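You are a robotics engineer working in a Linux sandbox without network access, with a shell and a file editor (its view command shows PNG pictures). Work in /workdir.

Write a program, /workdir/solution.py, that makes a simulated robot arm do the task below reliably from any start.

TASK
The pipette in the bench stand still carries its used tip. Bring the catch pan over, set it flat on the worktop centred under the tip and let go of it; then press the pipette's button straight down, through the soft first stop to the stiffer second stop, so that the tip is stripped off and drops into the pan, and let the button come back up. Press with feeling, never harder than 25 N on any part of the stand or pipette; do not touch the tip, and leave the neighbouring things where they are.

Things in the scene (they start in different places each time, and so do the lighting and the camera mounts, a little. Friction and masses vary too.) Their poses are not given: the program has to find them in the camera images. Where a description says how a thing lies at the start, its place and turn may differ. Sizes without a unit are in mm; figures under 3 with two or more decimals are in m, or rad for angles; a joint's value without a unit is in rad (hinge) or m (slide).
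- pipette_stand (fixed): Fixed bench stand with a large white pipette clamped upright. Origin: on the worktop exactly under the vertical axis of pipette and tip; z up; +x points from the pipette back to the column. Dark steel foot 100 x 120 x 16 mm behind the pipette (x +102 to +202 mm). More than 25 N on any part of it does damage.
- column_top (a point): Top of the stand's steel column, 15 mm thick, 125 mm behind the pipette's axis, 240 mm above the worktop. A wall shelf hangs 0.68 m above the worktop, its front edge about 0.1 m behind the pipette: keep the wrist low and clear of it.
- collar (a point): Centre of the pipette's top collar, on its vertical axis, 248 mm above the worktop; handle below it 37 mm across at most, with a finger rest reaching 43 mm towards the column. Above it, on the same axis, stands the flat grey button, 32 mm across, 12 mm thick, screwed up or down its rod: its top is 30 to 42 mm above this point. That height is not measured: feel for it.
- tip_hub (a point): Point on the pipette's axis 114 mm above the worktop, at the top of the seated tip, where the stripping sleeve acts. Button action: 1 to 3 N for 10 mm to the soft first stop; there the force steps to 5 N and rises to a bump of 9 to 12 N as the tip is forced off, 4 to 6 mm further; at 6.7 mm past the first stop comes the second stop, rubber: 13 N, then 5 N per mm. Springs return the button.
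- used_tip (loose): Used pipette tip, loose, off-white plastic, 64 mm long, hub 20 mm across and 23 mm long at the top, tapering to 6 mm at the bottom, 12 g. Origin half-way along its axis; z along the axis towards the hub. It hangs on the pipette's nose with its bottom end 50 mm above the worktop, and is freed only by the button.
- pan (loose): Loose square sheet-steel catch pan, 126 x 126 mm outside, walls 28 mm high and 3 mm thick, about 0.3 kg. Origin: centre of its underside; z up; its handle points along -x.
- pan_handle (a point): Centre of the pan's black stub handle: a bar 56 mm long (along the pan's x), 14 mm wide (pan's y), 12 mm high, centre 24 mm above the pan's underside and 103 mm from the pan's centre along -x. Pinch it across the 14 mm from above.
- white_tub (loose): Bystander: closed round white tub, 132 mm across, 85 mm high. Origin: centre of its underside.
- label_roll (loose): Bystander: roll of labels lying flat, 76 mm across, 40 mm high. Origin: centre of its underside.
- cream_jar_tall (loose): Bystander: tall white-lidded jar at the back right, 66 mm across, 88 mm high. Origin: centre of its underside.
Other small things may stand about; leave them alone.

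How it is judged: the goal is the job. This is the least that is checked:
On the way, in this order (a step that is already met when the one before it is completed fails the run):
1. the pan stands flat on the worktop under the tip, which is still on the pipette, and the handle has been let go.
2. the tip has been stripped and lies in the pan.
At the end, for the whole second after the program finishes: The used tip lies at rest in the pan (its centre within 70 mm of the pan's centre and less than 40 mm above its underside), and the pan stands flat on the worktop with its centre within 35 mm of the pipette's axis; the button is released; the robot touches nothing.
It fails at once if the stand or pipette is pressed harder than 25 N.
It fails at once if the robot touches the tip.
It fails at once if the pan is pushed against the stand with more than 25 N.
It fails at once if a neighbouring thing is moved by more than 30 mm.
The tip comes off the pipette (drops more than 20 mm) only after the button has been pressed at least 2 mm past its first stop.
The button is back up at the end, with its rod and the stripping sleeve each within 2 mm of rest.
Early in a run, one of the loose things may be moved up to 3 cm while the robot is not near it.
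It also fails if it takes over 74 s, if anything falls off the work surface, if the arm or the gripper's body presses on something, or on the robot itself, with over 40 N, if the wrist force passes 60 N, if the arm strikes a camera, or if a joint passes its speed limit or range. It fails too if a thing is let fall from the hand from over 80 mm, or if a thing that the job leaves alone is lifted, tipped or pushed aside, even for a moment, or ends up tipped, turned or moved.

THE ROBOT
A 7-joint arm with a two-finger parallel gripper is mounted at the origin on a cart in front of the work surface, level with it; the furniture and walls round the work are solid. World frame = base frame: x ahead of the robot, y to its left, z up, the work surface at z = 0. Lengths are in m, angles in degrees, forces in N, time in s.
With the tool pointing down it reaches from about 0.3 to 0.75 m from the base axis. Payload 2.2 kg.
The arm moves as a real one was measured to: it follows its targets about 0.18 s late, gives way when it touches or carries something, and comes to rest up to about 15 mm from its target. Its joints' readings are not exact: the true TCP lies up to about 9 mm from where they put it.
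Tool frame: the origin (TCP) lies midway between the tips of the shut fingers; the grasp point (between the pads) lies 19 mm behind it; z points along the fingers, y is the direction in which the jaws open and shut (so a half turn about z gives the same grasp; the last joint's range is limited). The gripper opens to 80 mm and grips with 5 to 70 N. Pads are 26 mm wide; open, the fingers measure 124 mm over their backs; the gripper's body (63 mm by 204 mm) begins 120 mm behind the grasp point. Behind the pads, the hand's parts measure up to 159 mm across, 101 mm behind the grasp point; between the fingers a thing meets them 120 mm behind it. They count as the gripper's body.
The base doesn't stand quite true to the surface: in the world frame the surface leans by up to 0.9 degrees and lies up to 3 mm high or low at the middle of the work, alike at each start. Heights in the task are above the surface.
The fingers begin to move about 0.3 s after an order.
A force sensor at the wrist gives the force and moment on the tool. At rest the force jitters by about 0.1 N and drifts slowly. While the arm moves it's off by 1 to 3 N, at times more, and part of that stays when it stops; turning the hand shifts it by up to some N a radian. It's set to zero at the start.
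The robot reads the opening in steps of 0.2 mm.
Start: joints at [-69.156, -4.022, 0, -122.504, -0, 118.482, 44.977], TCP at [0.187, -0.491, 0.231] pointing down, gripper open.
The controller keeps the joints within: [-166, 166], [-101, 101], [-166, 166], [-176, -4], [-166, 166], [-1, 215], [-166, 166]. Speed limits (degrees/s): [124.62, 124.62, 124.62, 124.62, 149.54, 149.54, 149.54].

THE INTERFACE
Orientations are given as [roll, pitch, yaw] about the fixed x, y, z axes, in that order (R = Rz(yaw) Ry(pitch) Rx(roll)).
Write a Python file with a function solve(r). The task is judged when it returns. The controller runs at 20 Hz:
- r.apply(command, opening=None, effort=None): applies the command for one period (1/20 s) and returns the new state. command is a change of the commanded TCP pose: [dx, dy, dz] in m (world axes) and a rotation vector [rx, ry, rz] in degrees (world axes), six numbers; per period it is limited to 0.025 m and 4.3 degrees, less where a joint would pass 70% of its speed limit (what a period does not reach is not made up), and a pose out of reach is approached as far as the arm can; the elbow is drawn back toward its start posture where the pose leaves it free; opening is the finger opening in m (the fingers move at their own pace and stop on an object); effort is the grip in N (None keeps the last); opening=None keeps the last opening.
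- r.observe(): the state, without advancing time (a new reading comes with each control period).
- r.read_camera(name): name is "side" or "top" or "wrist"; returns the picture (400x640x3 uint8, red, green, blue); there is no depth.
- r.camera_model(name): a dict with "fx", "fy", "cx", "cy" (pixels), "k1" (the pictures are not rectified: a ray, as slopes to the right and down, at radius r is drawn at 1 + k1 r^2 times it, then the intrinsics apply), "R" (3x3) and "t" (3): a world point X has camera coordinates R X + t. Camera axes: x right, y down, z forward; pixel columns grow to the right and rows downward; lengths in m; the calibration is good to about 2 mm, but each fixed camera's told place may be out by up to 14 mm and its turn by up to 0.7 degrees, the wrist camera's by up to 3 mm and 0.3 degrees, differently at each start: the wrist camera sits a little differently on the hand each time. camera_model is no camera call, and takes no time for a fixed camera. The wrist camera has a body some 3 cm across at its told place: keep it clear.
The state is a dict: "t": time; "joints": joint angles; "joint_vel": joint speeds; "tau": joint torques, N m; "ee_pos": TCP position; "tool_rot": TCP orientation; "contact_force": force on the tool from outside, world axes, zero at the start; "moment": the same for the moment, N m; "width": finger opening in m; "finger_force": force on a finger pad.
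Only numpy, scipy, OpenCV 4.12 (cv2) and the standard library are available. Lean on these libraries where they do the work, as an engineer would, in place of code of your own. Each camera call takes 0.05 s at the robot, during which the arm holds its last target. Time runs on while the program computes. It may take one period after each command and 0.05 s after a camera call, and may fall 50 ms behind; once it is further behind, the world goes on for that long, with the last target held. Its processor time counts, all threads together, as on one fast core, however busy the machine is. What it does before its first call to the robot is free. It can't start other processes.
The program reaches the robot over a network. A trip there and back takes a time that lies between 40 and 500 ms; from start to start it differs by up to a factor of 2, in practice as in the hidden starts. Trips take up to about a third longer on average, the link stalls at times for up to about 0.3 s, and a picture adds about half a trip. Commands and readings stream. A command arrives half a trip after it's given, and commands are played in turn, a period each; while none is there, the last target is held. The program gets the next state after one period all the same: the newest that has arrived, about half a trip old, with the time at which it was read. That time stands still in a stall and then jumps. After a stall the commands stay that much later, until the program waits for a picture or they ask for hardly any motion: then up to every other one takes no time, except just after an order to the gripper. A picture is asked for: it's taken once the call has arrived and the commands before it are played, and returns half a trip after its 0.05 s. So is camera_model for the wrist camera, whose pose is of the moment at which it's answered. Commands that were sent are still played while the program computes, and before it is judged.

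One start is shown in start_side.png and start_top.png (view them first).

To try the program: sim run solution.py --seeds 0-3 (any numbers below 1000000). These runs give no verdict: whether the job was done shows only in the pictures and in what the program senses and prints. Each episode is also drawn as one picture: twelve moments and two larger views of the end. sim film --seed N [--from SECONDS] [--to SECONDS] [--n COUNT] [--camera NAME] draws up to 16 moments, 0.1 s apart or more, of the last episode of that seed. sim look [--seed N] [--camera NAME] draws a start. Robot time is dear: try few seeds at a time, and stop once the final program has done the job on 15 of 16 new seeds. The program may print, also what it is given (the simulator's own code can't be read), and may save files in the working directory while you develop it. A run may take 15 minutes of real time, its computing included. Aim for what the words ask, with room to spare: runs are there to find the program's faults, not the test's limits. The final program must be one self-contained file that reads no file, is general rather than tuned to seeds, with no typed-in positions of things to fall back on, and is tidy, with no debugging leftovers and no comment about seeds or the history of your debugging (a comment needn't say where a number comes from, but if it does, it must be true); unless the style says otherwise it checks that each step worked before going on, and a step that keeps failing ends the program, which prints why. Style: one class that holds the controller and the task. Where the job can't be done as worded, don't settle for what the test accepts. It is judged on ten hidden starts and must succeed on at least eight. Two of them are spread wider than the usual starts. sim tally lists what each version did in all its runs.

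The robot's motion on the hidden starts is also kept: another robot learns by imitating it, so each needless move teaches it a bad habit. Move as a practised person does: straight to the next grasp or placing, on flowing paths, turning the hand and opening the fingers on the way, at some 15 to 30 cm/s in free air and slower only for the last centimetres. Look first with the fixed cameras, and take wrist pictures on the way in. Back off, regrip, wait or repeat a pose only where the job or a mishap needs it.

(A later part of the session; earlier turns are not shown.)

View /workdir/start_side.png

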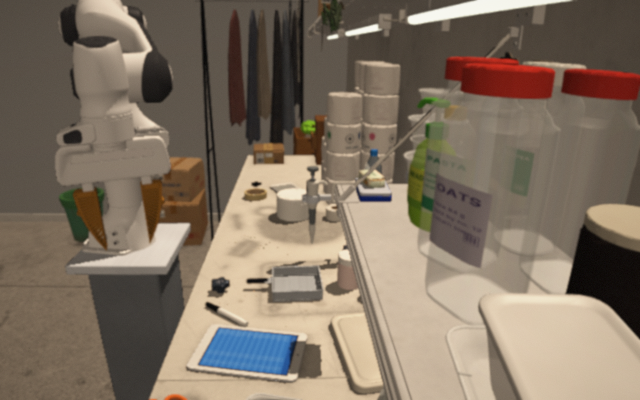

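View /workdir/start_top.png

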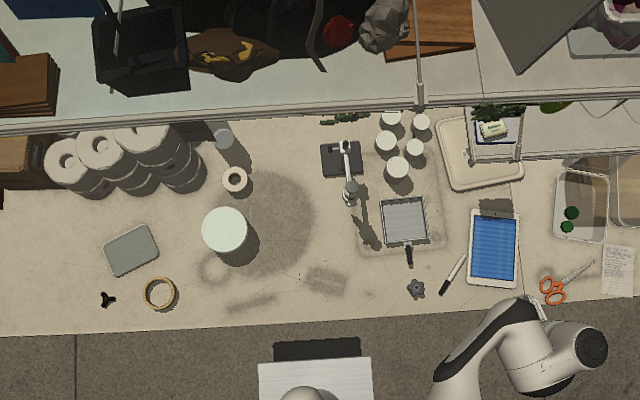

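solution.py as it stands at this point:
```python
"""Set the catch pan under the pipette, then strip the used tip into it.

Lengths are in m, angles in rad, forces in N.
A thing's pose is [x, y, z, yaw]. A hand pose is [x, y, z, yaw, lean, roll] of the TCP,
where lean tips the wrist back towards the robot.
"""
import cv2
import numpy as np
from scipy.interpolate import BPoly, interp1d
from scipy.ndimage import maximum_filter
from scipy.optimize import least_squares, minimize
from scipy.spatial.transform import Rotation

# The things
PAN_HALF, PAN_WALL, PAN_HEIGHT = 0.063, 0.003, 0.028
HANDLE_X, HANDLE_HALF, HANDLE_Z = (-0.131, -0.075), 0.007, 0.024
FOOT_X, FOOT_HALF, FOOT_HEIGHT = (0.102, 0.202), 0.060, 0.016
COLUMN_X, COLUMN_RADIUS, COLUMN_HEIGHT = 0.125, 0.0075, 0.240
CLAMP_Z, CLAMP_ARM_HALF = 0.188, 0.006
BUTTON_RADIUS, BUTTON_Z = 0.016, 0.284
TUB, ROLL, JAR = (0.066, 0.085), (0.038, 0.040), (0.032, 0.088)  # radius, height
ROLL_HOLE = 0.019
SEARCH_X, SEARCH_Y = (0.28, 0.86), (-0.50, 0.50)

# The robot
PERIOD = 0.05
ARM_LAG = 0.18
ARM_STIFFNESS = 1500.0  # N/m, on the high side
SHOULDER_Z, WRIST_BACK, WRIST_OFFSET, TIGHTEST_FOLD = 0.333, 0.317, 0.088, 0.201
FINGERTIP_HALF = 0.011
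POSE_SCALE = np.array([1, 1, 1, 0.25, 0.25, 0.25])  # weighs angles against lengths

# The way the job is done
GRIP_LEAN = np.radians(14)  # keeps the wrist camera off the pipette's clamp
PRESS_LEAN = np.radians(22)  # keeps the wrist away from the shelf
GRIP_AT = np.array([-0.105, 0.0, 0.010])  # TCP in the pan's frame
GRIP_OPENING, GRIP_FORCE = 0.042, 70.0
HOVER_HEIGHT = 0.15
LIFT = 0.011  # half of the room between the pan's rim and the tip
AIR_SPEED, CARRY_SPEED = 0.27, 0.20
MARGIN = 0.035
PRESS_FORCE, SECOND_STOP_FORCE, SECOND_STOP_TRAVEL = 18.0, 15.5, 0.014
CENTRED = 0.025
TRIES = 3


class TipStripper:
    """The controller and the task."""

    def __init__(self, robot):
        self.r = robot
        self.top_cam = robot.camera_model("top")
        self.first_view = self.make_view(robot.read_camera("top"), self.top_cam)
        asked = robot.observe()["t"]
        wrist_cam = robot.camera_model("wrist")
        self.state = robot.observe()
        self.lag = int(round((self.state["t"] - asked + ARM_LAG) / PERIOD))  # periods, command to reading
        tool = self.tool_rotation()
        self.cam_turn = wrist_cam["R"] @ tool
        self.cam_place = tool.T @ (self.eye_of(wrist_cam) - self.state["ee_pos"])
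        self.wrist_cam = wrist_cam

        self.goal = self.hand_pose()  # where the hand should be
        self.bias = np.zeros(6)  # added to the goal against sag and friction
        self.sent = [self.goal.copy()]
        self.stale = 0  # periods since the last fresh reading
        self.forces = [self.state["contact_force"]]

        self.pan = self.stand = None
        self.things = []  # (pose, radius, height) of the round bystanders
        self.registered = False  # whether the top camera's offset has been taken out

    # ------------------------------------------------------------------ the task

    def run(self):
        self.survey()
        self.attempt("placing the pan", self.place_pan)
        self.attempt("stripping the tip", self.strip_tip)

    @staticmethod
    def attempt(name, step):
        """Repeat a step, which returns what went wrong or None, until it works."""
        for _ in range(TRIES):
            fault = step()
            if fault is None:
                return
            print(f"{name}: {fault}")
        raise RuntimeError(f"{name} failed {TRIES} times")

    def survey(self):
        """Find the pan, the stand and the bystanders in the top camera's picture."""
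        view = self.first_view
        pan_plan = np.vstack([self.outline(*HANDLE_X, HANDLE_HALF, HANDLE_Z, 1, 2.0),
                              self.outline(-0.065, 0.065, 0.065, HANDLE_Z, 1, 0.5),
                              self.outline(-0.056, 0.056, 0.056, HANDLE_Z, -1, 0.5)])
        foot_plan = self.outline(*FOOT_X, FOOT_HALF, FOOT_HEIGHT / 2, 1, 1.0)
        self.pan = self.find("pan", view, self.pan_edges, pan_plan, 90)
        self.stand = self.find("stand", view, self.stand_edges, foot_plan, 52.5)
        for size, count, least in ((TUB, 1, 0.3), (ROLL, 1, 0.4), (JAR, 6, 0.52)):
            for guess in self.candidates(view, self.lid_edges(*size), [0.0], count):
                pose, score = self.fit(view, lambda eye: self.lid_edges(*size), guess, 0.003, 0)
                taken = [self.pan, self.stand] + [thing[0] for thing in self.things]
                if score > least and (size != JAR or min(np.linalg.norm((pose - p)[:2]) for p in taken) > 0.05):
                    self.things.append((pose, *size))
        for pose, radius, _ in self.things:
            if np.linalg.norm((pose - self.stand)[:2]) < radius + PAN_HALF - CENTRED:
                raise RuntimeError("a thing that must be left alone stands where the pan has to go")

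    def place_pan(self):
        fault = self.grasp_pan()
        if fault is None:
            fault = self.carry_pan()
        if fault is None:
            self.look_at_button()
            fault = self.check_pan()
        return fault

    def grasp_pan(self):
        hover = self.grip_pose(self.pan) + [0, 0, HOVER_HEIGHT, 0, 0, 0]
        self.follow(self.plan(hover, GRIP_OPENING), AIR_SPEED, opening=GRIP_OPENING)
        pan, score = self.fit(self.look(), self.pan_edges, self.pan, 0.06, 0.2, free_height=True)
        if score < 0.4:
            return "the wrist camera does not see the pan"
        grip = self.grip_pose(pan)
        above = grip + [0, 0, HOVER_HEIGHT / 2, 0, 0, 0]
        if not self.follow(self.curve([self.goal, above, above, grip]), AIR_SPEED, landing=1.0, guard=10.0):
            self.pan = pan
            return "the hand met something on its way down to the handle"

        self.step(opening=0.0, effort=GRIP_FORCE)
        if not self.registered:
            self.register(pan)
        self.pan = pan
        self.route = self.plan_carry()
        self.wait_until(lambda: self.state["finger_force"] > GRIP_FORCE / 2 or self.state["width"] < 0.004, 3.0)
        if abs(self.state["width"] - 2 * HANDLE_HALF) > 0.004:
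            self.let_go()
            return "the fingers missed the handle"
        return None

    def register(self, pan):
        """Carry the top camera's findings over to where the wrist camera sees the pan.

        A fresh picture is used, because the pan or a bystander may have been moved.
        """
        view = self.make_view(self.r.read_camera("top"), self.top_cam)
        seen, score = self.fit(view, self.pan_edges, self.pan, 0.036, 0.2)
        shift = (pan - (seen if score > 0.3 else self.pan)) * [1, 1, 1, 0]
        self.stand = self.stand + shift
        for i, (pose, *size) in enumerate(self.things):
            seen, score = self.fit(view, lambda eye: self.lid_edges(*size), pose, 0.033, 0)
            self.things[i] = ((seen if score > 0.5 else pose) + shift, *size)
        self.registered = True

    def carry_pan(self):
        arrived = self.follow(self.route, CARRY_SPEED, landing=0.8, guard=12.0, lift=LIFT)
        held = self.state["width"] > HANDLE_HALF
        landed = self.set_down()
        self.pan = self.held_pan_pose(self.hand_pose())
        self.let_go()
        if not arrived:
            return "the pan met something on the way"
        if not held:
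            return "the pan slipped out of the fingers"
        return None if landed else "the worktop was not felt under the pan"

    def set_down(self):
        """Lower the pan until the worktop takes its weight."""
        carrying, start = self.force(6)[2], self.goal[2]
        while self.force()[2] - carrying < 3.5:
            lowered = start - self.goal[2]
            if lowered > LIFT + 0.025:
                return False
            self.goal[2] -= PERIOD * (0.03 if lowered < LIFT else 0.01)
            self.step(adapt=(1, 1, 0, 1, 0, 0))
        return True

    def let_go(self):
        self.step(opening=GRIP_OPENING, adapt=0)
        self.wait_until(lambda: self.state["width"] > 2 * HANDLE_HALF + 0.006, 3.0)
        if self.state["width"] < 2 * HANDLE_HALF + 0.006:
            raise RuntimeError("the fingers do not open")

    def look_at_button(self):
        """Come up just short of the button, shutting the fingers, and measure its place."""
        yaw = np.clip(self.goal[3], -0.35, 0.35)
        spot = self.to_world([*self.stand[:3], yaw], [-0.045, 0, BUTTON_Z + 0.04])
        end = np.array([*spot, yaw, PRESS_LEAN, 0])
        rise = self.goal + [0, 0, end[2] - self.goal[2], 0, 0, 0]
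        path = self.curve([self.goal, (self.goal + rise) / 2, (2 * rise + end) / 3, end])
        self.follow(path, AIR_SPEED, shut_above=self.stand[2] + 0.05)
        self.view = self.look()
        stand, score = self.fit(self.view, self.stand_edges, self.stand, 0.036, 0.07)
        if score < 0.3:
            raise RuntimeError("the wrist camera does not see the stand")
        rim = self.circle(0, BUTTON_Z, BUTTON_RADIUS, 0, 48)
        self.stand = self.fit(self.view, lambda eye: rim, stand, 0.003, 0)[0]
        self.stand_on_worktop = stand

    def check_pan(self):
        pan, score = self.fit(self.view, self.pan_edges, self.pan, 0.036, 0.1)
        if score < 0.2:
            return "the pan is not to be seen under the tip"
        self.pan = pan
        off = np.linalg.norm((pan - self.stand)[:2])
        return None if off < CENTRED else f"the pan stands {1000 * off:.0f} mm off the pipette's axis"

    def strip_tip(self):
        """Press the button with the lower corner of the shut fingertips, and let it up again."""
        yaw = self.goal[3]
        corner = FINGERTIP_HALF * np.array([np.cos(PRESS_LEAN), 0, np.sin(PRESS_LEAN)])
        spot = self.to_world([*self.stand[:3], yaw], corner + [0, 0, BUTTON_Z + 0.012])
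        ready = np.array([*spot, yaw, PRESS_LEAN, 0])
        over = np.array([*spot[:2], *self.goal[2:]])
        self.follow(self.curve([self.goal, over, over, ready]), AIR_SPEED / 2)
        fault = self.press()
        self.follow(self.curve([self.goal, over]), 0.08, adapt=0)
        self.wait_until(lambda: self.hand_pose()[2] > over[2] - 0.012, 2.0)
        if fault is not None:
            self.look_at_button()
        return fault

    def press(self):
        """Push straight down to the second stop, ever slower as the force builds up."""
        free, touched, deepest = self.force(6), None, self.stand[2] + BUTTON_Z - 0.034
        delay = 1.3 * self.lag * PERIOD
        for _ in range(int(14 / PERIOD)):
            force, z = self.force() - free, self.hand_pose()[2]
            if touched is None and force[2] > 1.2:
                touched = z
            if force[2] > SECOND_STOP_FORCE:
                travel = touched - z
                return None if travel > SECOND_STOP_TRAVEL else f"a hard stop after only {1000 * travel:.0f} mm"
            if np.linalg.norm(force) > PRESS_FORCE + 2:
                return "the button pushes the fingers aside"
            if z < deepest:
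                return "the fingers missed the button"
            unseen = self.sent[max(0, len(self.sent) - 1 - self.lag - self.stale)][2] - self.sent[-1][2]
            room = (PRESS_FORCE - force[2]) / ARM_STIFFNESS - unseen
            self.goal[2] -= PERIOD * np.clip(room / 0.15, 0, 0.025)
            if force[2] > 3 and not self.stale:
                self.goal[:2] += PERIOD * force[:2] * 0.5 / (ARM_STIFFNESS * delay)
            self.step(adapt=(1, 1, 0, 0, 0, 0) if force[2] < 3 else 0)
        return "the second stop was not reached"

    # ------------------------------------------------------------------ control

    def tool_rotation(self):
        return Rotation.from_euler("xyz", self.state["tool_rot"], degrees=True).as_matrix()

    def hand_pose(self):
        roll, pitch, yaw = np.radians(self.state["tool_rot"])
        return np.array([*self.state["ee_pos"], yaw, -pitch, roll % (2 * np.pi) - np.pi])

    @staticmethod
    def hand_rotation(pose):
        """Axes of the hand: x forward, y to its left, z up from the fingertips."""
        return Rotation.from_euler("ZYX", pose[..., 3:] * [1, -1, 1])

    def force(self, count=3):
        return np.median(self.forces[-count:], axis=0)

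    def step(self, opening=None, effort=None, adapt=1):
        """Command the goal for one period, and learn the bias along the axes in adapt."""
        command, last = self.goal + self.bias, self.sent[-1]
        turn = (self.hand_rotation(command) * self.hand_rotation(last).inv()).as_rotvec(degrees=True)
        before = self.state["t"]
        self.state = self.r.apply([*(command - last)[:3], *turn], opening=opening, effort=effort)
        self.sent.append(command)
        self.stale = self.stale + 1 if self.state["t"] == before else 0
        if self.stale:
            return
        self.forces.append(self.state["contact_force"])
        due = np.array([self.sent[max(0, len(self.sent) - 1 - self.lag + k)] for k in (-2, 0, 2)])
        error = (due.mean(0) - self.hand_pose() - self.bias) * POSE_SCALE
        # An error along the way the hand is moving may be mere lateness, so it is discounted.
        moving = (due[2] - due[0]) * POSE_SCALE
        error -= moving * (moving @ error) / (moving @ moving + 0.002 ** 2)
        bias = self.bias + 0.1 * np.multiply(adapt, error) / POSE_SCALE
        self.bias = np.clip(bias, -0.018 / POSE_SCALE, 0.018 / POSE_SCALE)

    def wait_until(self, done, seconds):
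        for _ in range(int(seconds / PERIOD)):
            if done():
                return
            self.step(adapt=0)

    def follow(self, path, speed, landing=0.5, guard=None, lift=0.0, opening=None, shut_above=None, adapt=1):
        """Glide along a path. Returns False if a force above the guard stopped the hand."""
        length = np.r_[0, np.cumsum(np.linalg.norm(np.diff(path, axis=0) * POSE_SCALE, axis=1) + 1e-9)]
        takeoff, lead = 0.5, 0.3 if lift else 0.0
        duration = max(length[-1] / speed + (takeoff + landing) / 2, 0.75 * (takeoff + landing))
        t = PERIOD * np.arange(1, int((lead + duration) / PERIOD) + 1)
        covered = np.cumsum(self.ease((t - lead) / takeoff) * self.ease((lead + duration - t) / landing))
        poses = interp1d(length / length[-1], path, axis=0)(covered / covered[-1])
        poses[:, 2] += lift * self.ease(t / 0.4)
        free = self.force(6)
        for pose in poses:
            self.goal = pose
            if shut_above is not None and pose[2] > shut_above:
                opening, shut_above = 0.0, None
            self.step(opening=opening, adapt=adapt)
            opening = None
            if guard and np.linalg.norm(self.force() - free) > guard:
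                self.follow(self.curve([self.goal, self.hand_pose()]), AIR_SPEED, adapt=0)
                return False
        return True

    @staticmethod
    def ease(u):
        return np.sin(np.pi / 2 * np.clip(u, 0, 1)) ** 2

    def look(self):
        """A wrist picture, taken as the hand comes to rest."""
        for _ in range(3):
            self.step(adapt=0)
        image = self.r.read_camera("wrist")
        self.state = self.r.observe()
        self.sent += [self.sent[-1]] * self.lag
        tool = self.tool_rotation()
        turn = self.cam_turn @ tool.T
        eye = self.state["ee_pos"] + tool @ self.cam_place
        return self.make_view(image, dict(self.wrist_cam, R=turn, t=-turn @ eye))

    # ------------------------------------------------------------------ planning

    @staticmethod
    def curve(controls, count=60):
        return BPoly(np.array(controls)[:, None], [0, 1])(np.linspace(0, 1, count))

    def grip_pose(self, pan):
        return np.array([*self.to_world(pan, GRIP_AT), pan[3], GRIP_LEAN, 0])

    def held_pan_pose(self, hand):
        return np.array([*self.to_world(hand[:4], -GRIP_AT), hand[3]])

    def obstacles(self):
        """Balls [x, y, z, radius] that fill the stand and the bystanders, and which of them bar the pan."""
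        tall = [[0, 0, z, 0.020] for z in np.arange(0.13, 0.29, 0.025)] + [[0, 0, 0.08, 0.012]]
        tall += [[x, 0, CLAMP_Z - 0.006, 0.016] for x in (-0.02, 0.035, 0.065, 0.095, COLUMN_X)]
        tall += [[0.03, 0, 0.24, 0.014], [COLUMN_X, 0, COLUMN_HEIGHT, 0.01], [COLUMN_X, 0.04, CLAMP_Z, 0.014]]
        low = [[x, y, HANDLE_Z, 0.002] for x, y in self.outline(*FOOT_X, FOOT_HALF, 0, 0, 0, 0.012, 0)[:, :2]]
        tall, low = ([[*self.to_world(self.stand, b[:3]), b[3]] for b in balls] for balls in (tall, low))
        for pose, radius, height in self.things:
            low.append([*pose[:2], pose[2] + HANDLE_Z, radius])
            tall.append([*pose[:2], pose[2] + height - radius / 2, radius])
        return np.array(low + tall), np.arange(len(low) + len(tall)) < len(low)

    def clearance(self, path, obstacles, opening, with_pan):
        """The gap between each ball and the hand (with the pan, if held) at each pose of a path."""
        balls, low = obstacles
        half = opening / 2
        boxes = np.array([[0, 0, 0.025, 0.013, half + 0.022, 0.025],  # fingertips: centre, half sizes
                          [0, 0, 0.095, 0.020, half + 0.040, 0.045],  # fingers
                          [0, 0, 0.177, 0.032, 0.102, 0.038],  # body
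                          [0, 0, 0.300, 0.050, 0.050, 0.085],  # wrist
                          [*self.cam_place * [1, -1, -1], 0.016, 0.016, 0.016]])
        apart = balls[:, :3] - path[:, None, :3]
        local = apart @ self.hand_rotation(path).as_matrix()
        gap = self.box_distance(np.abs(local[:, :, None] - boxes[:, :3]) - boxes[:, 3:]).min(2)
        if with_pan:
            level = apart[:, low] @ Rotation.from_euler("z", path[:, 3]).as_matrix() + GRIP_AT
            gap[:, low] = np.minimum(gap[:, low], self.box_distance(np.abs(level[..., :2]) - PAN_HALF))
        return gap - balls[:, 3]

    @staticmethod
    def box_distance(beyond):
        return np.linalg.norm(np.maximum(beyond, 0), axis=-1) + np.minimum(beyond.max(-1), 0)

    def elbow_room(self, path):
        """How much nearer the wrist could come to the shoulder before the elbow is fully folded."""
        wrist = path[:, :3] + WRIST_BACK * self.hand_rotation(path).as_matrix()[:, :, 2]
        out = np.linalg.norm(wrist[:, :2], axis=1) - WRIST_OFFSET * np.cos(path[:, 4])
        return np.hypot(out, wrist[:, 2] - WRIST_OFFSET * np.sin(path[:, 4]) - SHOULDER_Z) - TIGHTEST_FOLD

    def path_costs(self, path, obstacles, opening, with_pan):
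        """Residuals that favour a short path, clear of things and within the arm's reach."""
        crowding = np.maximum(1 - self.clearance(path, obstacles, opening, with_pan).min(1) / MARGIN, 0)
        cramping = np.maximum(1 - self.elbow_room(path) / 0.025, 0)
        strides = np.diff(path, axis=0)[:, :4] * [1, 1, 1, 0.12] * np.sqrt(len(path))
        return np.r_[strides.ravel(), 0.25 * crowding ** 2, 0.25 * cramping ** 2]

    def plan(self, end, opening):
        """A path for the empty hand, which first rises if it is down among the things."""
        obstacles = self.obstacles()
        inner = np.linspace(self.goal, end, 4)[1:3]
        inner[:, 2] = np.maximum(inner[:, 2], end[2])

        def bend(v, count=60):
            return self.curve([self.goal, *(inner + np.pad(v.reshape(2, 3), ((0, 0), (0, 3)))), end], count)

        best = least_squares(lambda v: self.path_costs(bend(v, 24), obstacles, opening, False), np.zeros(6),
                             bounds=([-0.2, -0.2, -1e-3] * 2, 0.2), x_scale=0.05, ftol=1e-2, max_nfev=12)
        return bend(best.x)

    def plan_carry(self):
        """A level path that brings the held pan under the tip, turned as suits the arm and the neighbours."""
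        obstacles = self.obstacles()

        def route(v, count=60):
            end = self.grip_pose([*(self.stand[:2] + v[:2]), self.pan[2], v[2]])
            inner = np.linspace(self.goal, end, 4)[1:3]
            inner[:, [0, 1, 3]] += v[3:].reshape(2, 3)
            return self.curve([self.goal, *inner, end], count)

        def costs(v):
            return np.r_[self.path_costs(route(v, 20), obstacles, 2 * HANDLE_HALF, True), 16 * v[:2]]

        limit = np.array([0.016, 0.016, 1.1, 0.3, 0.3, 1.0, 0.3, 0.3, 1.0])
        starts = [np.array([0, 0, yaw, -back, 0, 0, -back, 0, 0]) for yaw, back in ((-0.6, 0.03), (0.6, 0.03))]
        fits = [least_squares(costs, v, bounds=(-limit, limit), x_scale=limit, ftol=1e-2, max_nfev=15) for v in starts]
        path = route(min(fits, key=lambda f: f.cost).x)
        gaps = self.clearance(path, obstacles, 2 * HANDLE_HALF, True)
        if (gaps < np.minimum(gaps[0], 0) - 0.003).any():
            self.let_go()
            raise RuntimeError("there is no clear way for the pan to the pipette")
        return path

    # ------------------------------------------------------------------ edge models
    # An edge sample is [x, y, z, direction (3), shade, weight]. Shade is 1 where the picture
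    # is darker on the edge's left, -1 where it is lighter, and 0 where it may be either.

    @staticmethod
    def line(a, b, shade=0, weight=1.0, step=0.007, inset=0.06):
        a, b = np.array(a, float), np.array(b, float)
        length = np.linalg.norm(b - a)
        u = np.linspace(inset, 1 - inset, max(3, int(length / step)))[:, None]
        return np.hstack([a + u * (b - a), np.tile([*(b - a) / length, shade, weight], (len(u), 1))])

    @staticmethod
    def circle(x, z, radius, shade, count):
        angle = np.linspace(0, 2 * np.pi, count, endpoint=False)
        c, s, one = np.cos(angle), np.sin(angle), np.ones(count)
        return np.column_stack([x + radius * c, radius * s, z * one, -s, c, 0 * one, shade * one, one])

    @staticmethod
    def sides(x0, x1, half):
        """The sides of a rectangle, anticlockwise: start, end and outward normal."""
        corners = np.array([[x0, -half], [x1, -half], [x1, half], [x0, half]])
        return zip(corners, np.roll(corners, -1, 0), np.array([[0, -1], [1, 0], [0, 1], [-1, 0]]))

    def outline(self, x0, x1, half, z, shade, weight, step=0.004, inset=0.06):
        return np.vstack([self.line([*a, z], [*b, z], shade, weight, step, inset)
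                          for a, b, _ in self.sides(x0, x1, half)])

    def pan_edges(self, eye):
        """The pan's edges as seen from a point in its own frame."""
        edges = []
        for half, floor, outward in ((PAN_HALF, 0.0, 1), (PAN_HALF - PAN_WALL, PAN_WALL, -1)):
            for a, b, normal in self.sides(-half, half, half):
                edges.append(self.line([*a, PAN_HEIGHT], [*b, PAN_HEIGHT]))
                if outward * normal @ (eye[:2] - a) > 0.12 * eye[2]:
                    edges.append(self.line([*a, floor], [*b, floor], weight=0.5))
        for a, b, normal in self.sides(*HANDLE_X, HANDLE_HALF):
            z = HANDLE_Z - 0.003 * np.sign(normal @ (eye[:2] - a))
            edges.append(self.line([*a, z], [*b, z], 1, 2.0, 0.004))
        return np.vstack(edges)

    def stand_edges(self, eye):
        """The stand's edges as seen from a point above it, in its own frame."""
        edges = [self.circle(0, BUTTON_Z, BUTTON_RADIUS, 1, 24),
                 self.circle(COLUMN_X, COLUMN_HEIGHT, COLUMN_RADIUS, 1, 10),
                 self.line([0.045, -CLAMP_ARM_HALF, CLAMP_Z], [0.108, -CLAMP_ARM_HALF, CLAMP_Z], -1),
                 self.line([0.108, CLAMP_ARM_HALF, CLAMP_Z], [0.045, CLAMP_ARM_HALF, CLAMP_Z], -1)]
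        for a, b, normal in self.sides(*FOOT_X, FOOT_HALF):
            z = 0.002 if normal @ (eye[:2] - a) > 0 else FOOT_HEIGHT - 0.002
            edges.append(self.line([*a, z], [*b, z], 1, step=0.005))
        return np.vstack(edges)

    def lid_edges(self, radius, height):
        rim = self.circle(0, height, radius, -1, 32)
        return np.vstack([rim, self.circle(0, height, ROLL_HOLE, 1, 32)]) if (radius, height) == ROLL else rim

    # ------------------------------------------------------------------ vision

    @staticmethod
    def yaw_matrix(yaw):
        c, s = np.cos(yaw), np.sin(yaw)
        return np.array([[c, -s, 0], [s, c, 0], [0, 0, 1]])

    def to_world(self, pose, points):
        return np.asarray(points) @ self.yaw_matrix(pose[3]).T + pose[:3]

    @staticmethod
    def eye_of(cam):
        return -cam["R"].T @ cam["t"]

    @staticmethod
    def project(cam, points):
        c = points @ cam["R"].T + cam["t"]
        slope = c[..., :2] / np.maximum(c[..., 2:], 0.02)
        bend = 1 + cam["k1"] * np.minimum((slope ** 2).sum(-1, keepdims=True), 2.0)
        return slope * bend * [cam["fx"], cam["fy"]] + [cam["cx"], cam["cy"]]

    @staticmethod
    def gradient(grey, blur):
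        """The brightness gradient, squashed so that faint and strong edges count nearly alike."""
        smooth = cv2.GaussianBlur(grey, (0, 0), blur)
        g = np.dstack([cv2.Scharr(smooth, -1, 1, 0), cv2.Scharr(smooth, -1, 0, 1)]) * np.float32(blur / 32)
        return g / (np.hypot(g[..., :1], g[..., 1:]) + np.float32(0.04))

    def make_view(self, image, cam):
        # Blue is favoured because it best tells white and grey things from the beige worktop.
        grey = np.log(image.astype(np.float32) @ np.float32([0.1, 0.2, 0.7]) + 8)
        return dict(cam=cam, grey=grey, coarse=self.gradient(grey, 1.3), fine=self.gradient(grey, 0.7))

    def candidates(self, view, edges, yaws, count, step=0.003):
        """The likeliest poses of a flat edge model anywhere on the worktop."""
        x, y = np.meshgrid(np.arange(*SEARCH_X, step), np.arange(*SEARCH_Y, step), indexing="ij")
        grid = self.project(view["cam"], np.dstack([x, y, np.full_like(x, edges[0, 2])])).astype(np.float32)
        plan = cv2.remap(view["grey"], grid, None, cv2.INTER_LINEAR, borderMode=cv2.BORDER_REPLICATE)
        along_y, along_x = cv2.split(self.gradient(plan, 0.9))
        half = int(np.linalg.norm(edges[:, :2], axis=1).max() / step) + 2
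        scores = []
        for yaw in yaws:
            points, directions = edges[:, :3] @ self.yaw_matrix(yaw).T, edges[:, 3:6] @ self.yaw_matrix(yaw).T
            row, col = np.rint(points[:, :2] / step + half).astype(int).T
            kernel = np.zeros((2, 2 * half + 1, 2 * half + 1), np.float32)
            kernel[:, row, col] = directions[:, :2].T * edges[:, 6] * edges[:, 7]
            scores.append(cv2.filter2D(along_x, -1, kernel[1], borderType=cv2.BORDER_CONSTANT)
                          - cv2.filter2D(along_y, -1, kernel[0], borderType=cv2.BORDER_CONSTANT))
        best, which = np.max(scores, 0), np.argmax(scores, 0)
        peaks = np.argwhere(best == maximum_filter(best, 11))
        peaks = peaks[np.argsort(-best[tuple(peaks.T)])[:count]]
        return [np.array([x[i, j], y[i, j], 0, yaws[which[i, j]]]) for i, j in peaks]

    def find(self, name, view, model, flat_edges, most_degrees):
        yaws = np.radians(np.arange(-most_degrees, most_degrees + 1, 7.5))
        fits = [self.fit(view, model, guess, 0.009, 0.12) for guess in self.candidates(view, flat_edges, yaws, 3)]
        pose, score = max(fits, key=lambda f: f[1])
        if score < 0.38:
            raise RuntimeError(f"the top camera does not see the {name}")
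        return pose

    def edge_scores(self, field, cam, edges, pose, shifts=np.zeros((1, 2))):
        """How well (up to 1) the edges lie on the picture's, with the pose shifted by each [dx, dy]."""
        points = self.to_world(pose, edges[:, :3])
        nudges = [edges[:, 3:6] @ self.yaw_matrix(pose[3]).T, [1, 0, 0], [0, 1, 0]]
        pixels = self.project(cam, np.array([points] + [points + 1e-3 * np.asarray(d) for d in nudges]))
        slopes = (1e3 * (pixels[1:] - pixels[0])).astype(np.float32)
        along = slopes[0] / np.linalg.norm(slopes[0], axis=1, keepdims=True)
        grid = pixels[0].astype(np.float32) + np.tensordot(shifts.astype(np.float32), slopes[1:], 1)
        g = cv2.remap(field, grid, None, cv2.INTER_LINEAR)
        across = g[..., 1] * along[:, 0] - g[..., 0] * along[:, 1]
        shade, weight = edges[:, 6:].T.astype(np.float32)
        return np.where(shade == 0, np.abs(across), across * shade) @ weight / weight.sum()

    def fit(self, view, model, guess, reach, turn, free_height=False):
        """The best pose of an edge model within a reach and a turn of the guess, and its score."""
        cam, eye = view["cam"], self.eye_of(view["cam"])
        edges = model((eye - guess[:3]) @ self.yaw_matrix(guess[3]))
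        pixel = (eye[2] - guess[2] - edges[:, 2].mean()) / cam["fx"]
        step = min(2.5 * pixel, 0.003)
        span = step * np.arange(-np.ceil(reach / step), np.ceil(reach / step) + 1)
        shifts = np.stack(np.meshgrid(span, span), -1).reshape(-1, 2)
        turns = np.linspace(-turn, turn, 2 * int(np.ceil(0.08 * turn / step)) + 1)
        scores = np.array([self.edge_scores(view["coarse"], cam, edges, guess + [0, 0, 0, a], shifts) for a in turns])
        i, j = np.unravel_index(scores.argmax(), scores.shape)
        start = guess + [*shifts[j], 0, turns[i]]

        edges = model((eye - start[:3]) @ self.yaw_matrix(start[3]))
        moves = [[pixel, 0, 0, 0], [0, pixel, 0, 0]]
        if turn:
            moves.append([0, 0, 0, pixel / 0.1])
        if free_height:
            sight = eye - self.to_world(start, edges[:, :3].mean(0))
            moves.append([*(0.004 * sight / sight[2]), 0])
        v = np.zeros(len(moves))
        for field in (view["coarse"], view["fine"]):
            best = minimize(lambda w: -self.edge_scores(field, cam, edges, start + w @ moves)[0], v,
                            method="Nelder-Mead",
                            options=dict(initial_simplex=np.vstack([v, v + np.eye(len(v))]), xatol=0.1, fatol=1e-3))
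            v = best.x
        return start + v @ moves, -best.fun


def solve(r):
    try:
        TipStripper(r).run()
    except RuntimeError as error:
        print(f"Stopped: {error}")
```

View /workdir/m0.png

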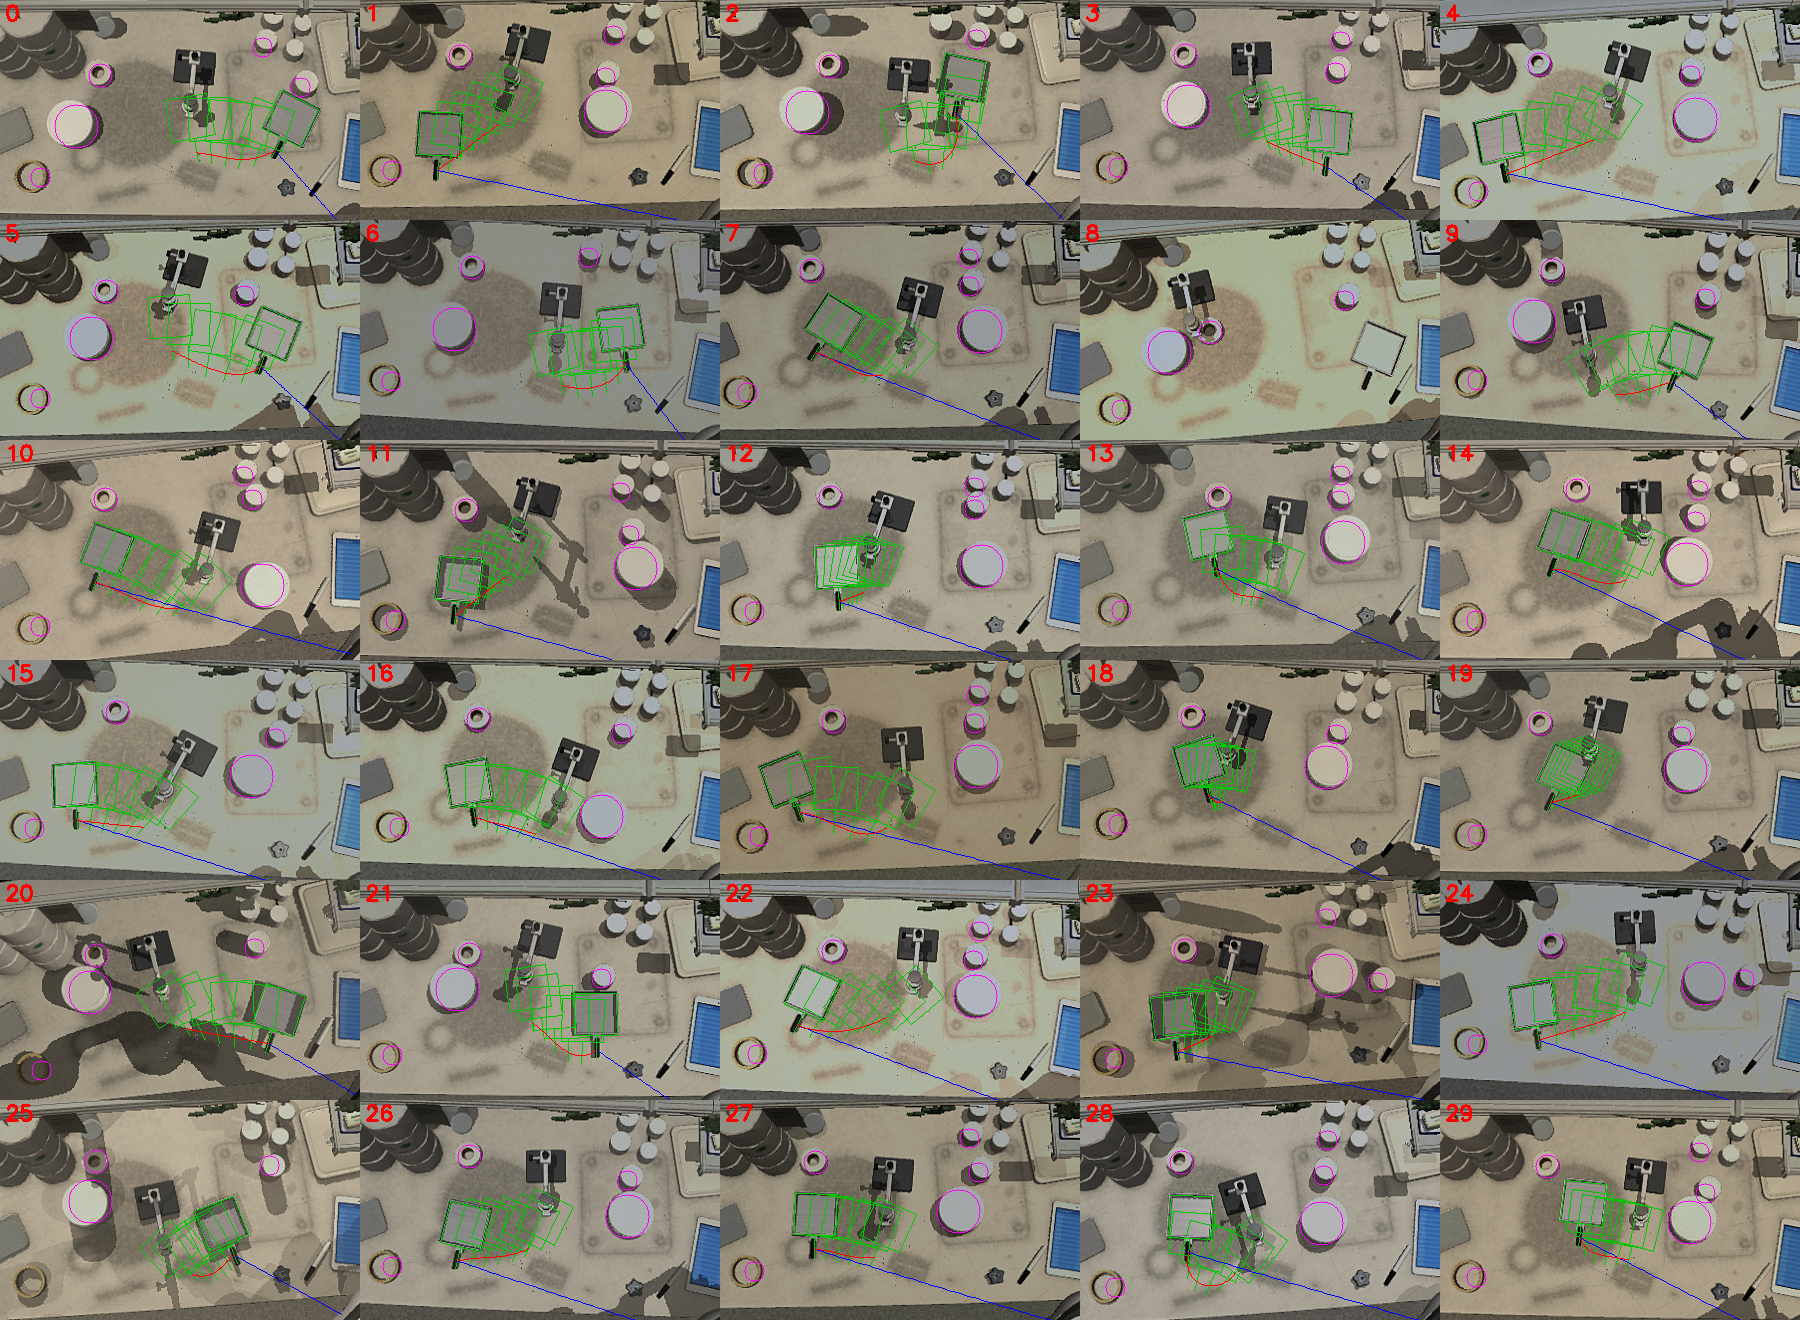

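```bash
cd /workdir; sed -i 's/\[1, 1, 1, 0.12\]/[1, 1, 1, 0.2]/' solution.py; mkdir -p logs; cat > wrap.txt <<'E'


import pickle, time
_L = dict(steps=[], views=[], fits=[], marks=[])
def _patch():
    C = TipStripper
    st, mv, ft = C.step, C.make_view, C.fit
    def step(s, *a, **k):
        st(s, *a, **k); _L['steps'].append((s.state, s.goal.copy(), s.bias.copy(), s.hand_pose()))
    def make_view(s, im, cam):
        v = mv(s, im, cam); v['i'] = len(_L['views']); _L['views'].append((im, cam)); return v
    def fit(s, v, model, g, *a, **k):
        p, sc = ft(s, v, model, g, *a, **k)
        e = model((s.eye_of(v['cam']) - p[:3]) @ s.yaw_matrix(p[3]))
        _L['fits'].append((v['i'], model.__name__, g, p, sc, s.to_world(p, e[:, :3])))
        if v['i'] and (model.__name__ != '<lambda>' or len(e) == 48):
            print('  fit', v['i'], model.__name__, (p*[1e3,1e3,1e3,57.3]).round(1), 'd', ((p-g)*[1e3,1e3,1e3,57.3]).round(1), round(sc, 2))
        return p, sc
    C.step, C.make_view, C.fit = step, make_view, fit
    def mark(n):
        f = getattr(C, n)
        def g(s, *a, **k):
            i = len(_L['steps']); out = f(s, *a, **k); _L['marks'].append((n, i, len(_L['steps'])))
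            if n in ('grasp_pan', 'set_down', 'press', 'let_go'): print(' ', n, 't %.1f' % s.state['t'], out, (s.hand_pose()*[1e3,1e3,1e3,57.3,57.3,57.3]).round(1), 'w %.1f' % (1e3*s.state['width']), s.force().round(1))
            return out
        setattr(C, n, g)
    for n in ('grasp_pan', 'set_down', 'press', 'let_go', 'follow', 'look'): mark(n)
_patch()
def solve(r):
    np.set_printoptions(suppress=True)
    side = r.read_camera('side') if SIDE else None
    j = TipStripper(r); print('lag', j.lag)
    try:
        j.run()
    except RuntimeError as e:
        print('Stopped', e)
    if SIDE: _L['side'] = (side, r.read_camera('side'), r.camera_model('side'), r.read_camera('wrist'), j.stand)
    name = 'logs/%d.pkl' % (time.time() * 1000 % 1e9); print(name)
    pickle.dump(_L, open(name, 'wb'))
SIDE = True
E
cat > go.sh <<'E'
cat solution.py wrap.txt > devsol.py; sim run devsol.py --seeds $1
E
cat > show.py <<'E'
import sys,pickle,numpy as np,cv2,dev
np.set_printoptions(precision=1,suppress=True,linewidth=220)
L=pickle.load(open(sys.argv[1],'rb'));S=[1e3]*3+[57.3]*3
print(L['marks'])
a,b,c=map(int,sys.argv[2:5])
for i in range(a,min(b,len(L['steps'])),c):
    s,g,bi,h=L['steps'][i];print(i,'%.2f'%s['t'],g*S,'err',(h-g)*S,'b',(bi*S)[:3],'F',s['contact_force'],'w %.1f %.0f'%(s['width']*1e3,s['finger_force']))
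E
cat > views.py <<'E'
import sys,pickle,numpy as np,cv2,dev
rows=[]
for f in sys.argv[1:]:
    L=pickle.load(open(f,'rb'));I=[]
    for i,(im,cam) in list(enumerate(L['views']))[1:4]:
        o=np.clip(im[...,::-1]*1.3,0,255).astype('u1')
        o=np.ascontiguousarray(o)
        for k,n,g,p,sc,X in L['fits']:
            if k==i:
                for q in dev.proj(cam,X):cv2.circle(o,tuple(np.rint(q*16).astype(int)),4,{'pan_edges':(0,255,0),'stand_edges':(255,0,255)}.get(n,(0,0,255)),-1,cv2.LINE_AA,4)
        I.append(o[:300,100:540] if i!=2 else o[70:370,100:540])
    if 'side' in L: I.append(cv2.resize(L['side'][1][140:290,220:440,::-1],(440,300),interpolation=cv2.INTER_CUBIC))
    while len(I)<4:I.append(np.zeros((300,440,3),'u1'))
    rows.append(np.hstack(I))
cv2.imwrite('m.png',np.vstack(rows))
E
bash go.sh 0
```

```text
seed 0: ran (32.71 s, 1.28 s of it while the program computed)
  peaks (forces smoothed over 0.04 s; joint_speed as a share of its limit): {'wrist_N': 18.2, 'joint_speed': 0.46}
  printed:
    lag 4
      fit 1 pan_edges [ 532.8 -325.3    2.4  -25.8] d [-1.8 -3.7  2.4  1.7] 0.67
      fit 2 pan_edges [ 543.6 -308.8    0.   -27.5] d [ 9.  12.8  0.   0. ] 0.52
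      let_go t 5.8 None [ 438.1 -279.5   21.4  -26.    14.7    0.3] w 21.9 [-1.8 -1.   3.2]
      grasp_pan t 5.8 the fingers missed the handle [ 438.1 -279.5   21.4  -26.    14.7    0.3] w 21.9 [-1.8 -1.   3.2]
    placing the pan: the fingers missed the handle
      fit 3 pan_edges [ 548.  -317.6    5.1  -28.1] d [15.3  7.7  2.7 -2.3] 0.67
      grasp_pan t 9.3 None [ 452.8 -265.9   14.3  -28.    13.8   -0. ] w 11.0 [-1.1 -0.  -0.2]
      set_down t 13.7 True [422.8 -48.6  12.2   2.2  15.1  -0.6] w 11.0 [-2.3 -1.1  1. ]
      let_go t 14.3 None [424.7 -46.4  10.7   2.4  15.4  -0.7] w 24.3 [-1.7 -0.5 -0.3]
      fit 4 stand_edges [535.  -27.7   2.4  -6.3] d [ 4.3 13.5  0.  -0. ] 0.48
      fit 4 <lambda> [536.6 -26.6   2.4  -6.3] d [1.6 1.2 0.  0. ] 0.53
      fit 4 pan_edges [491.9 -56.9   2.2   2.9] d [-35.9 -12.4   0.    0.7] 0.35
    placing the pan: the pan stands 54 mm off the pipette's axis
      fit 5 pan_edges [534.2 -45.9   3.9   2.6] d [42.3 11.1  1.7 -0.3] 0.67
      grasp_pan t 20.1 None [428.  -50.2  17.8   3.   13.8   0.1] w 11.0 [-1.9 -0.4 -0.3]
      set_down t 22.5 True [433.9 -27.9  17.2   1.5  14.5   0.6] w 11.0 [-2.1 -1.   1.5]
      let_go t 23.0 None [433.3 -27.7  15.9   1.9  14.7   0.5] w 22.8 [-1.6 -0.7 -0.1]
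      fit 6 stand_edges [536.1 -27.3   2.4  -6.5] d [-0.5 -0.8  0.  -0.2] 0.5
      fit 6 <lambda> [537.7 -26.8   2.4  -6.5] d [1.6 0.6 0.  0. ] 0.54
      fit 6 pan_edges [535.8 -37.1   7.2  -2.3] d [ -3.1 -12.    0.   -3.8] 0.32
      press t 29.4 None [557.  -25.7 277.1   2.3  24.1  -0.4] w 0.4 [-6.  -0.3 15.6]
    logs/222669590.pkl
seed 0 drawn, picture: /workdir/pics/film_3_0.png
1 run
```

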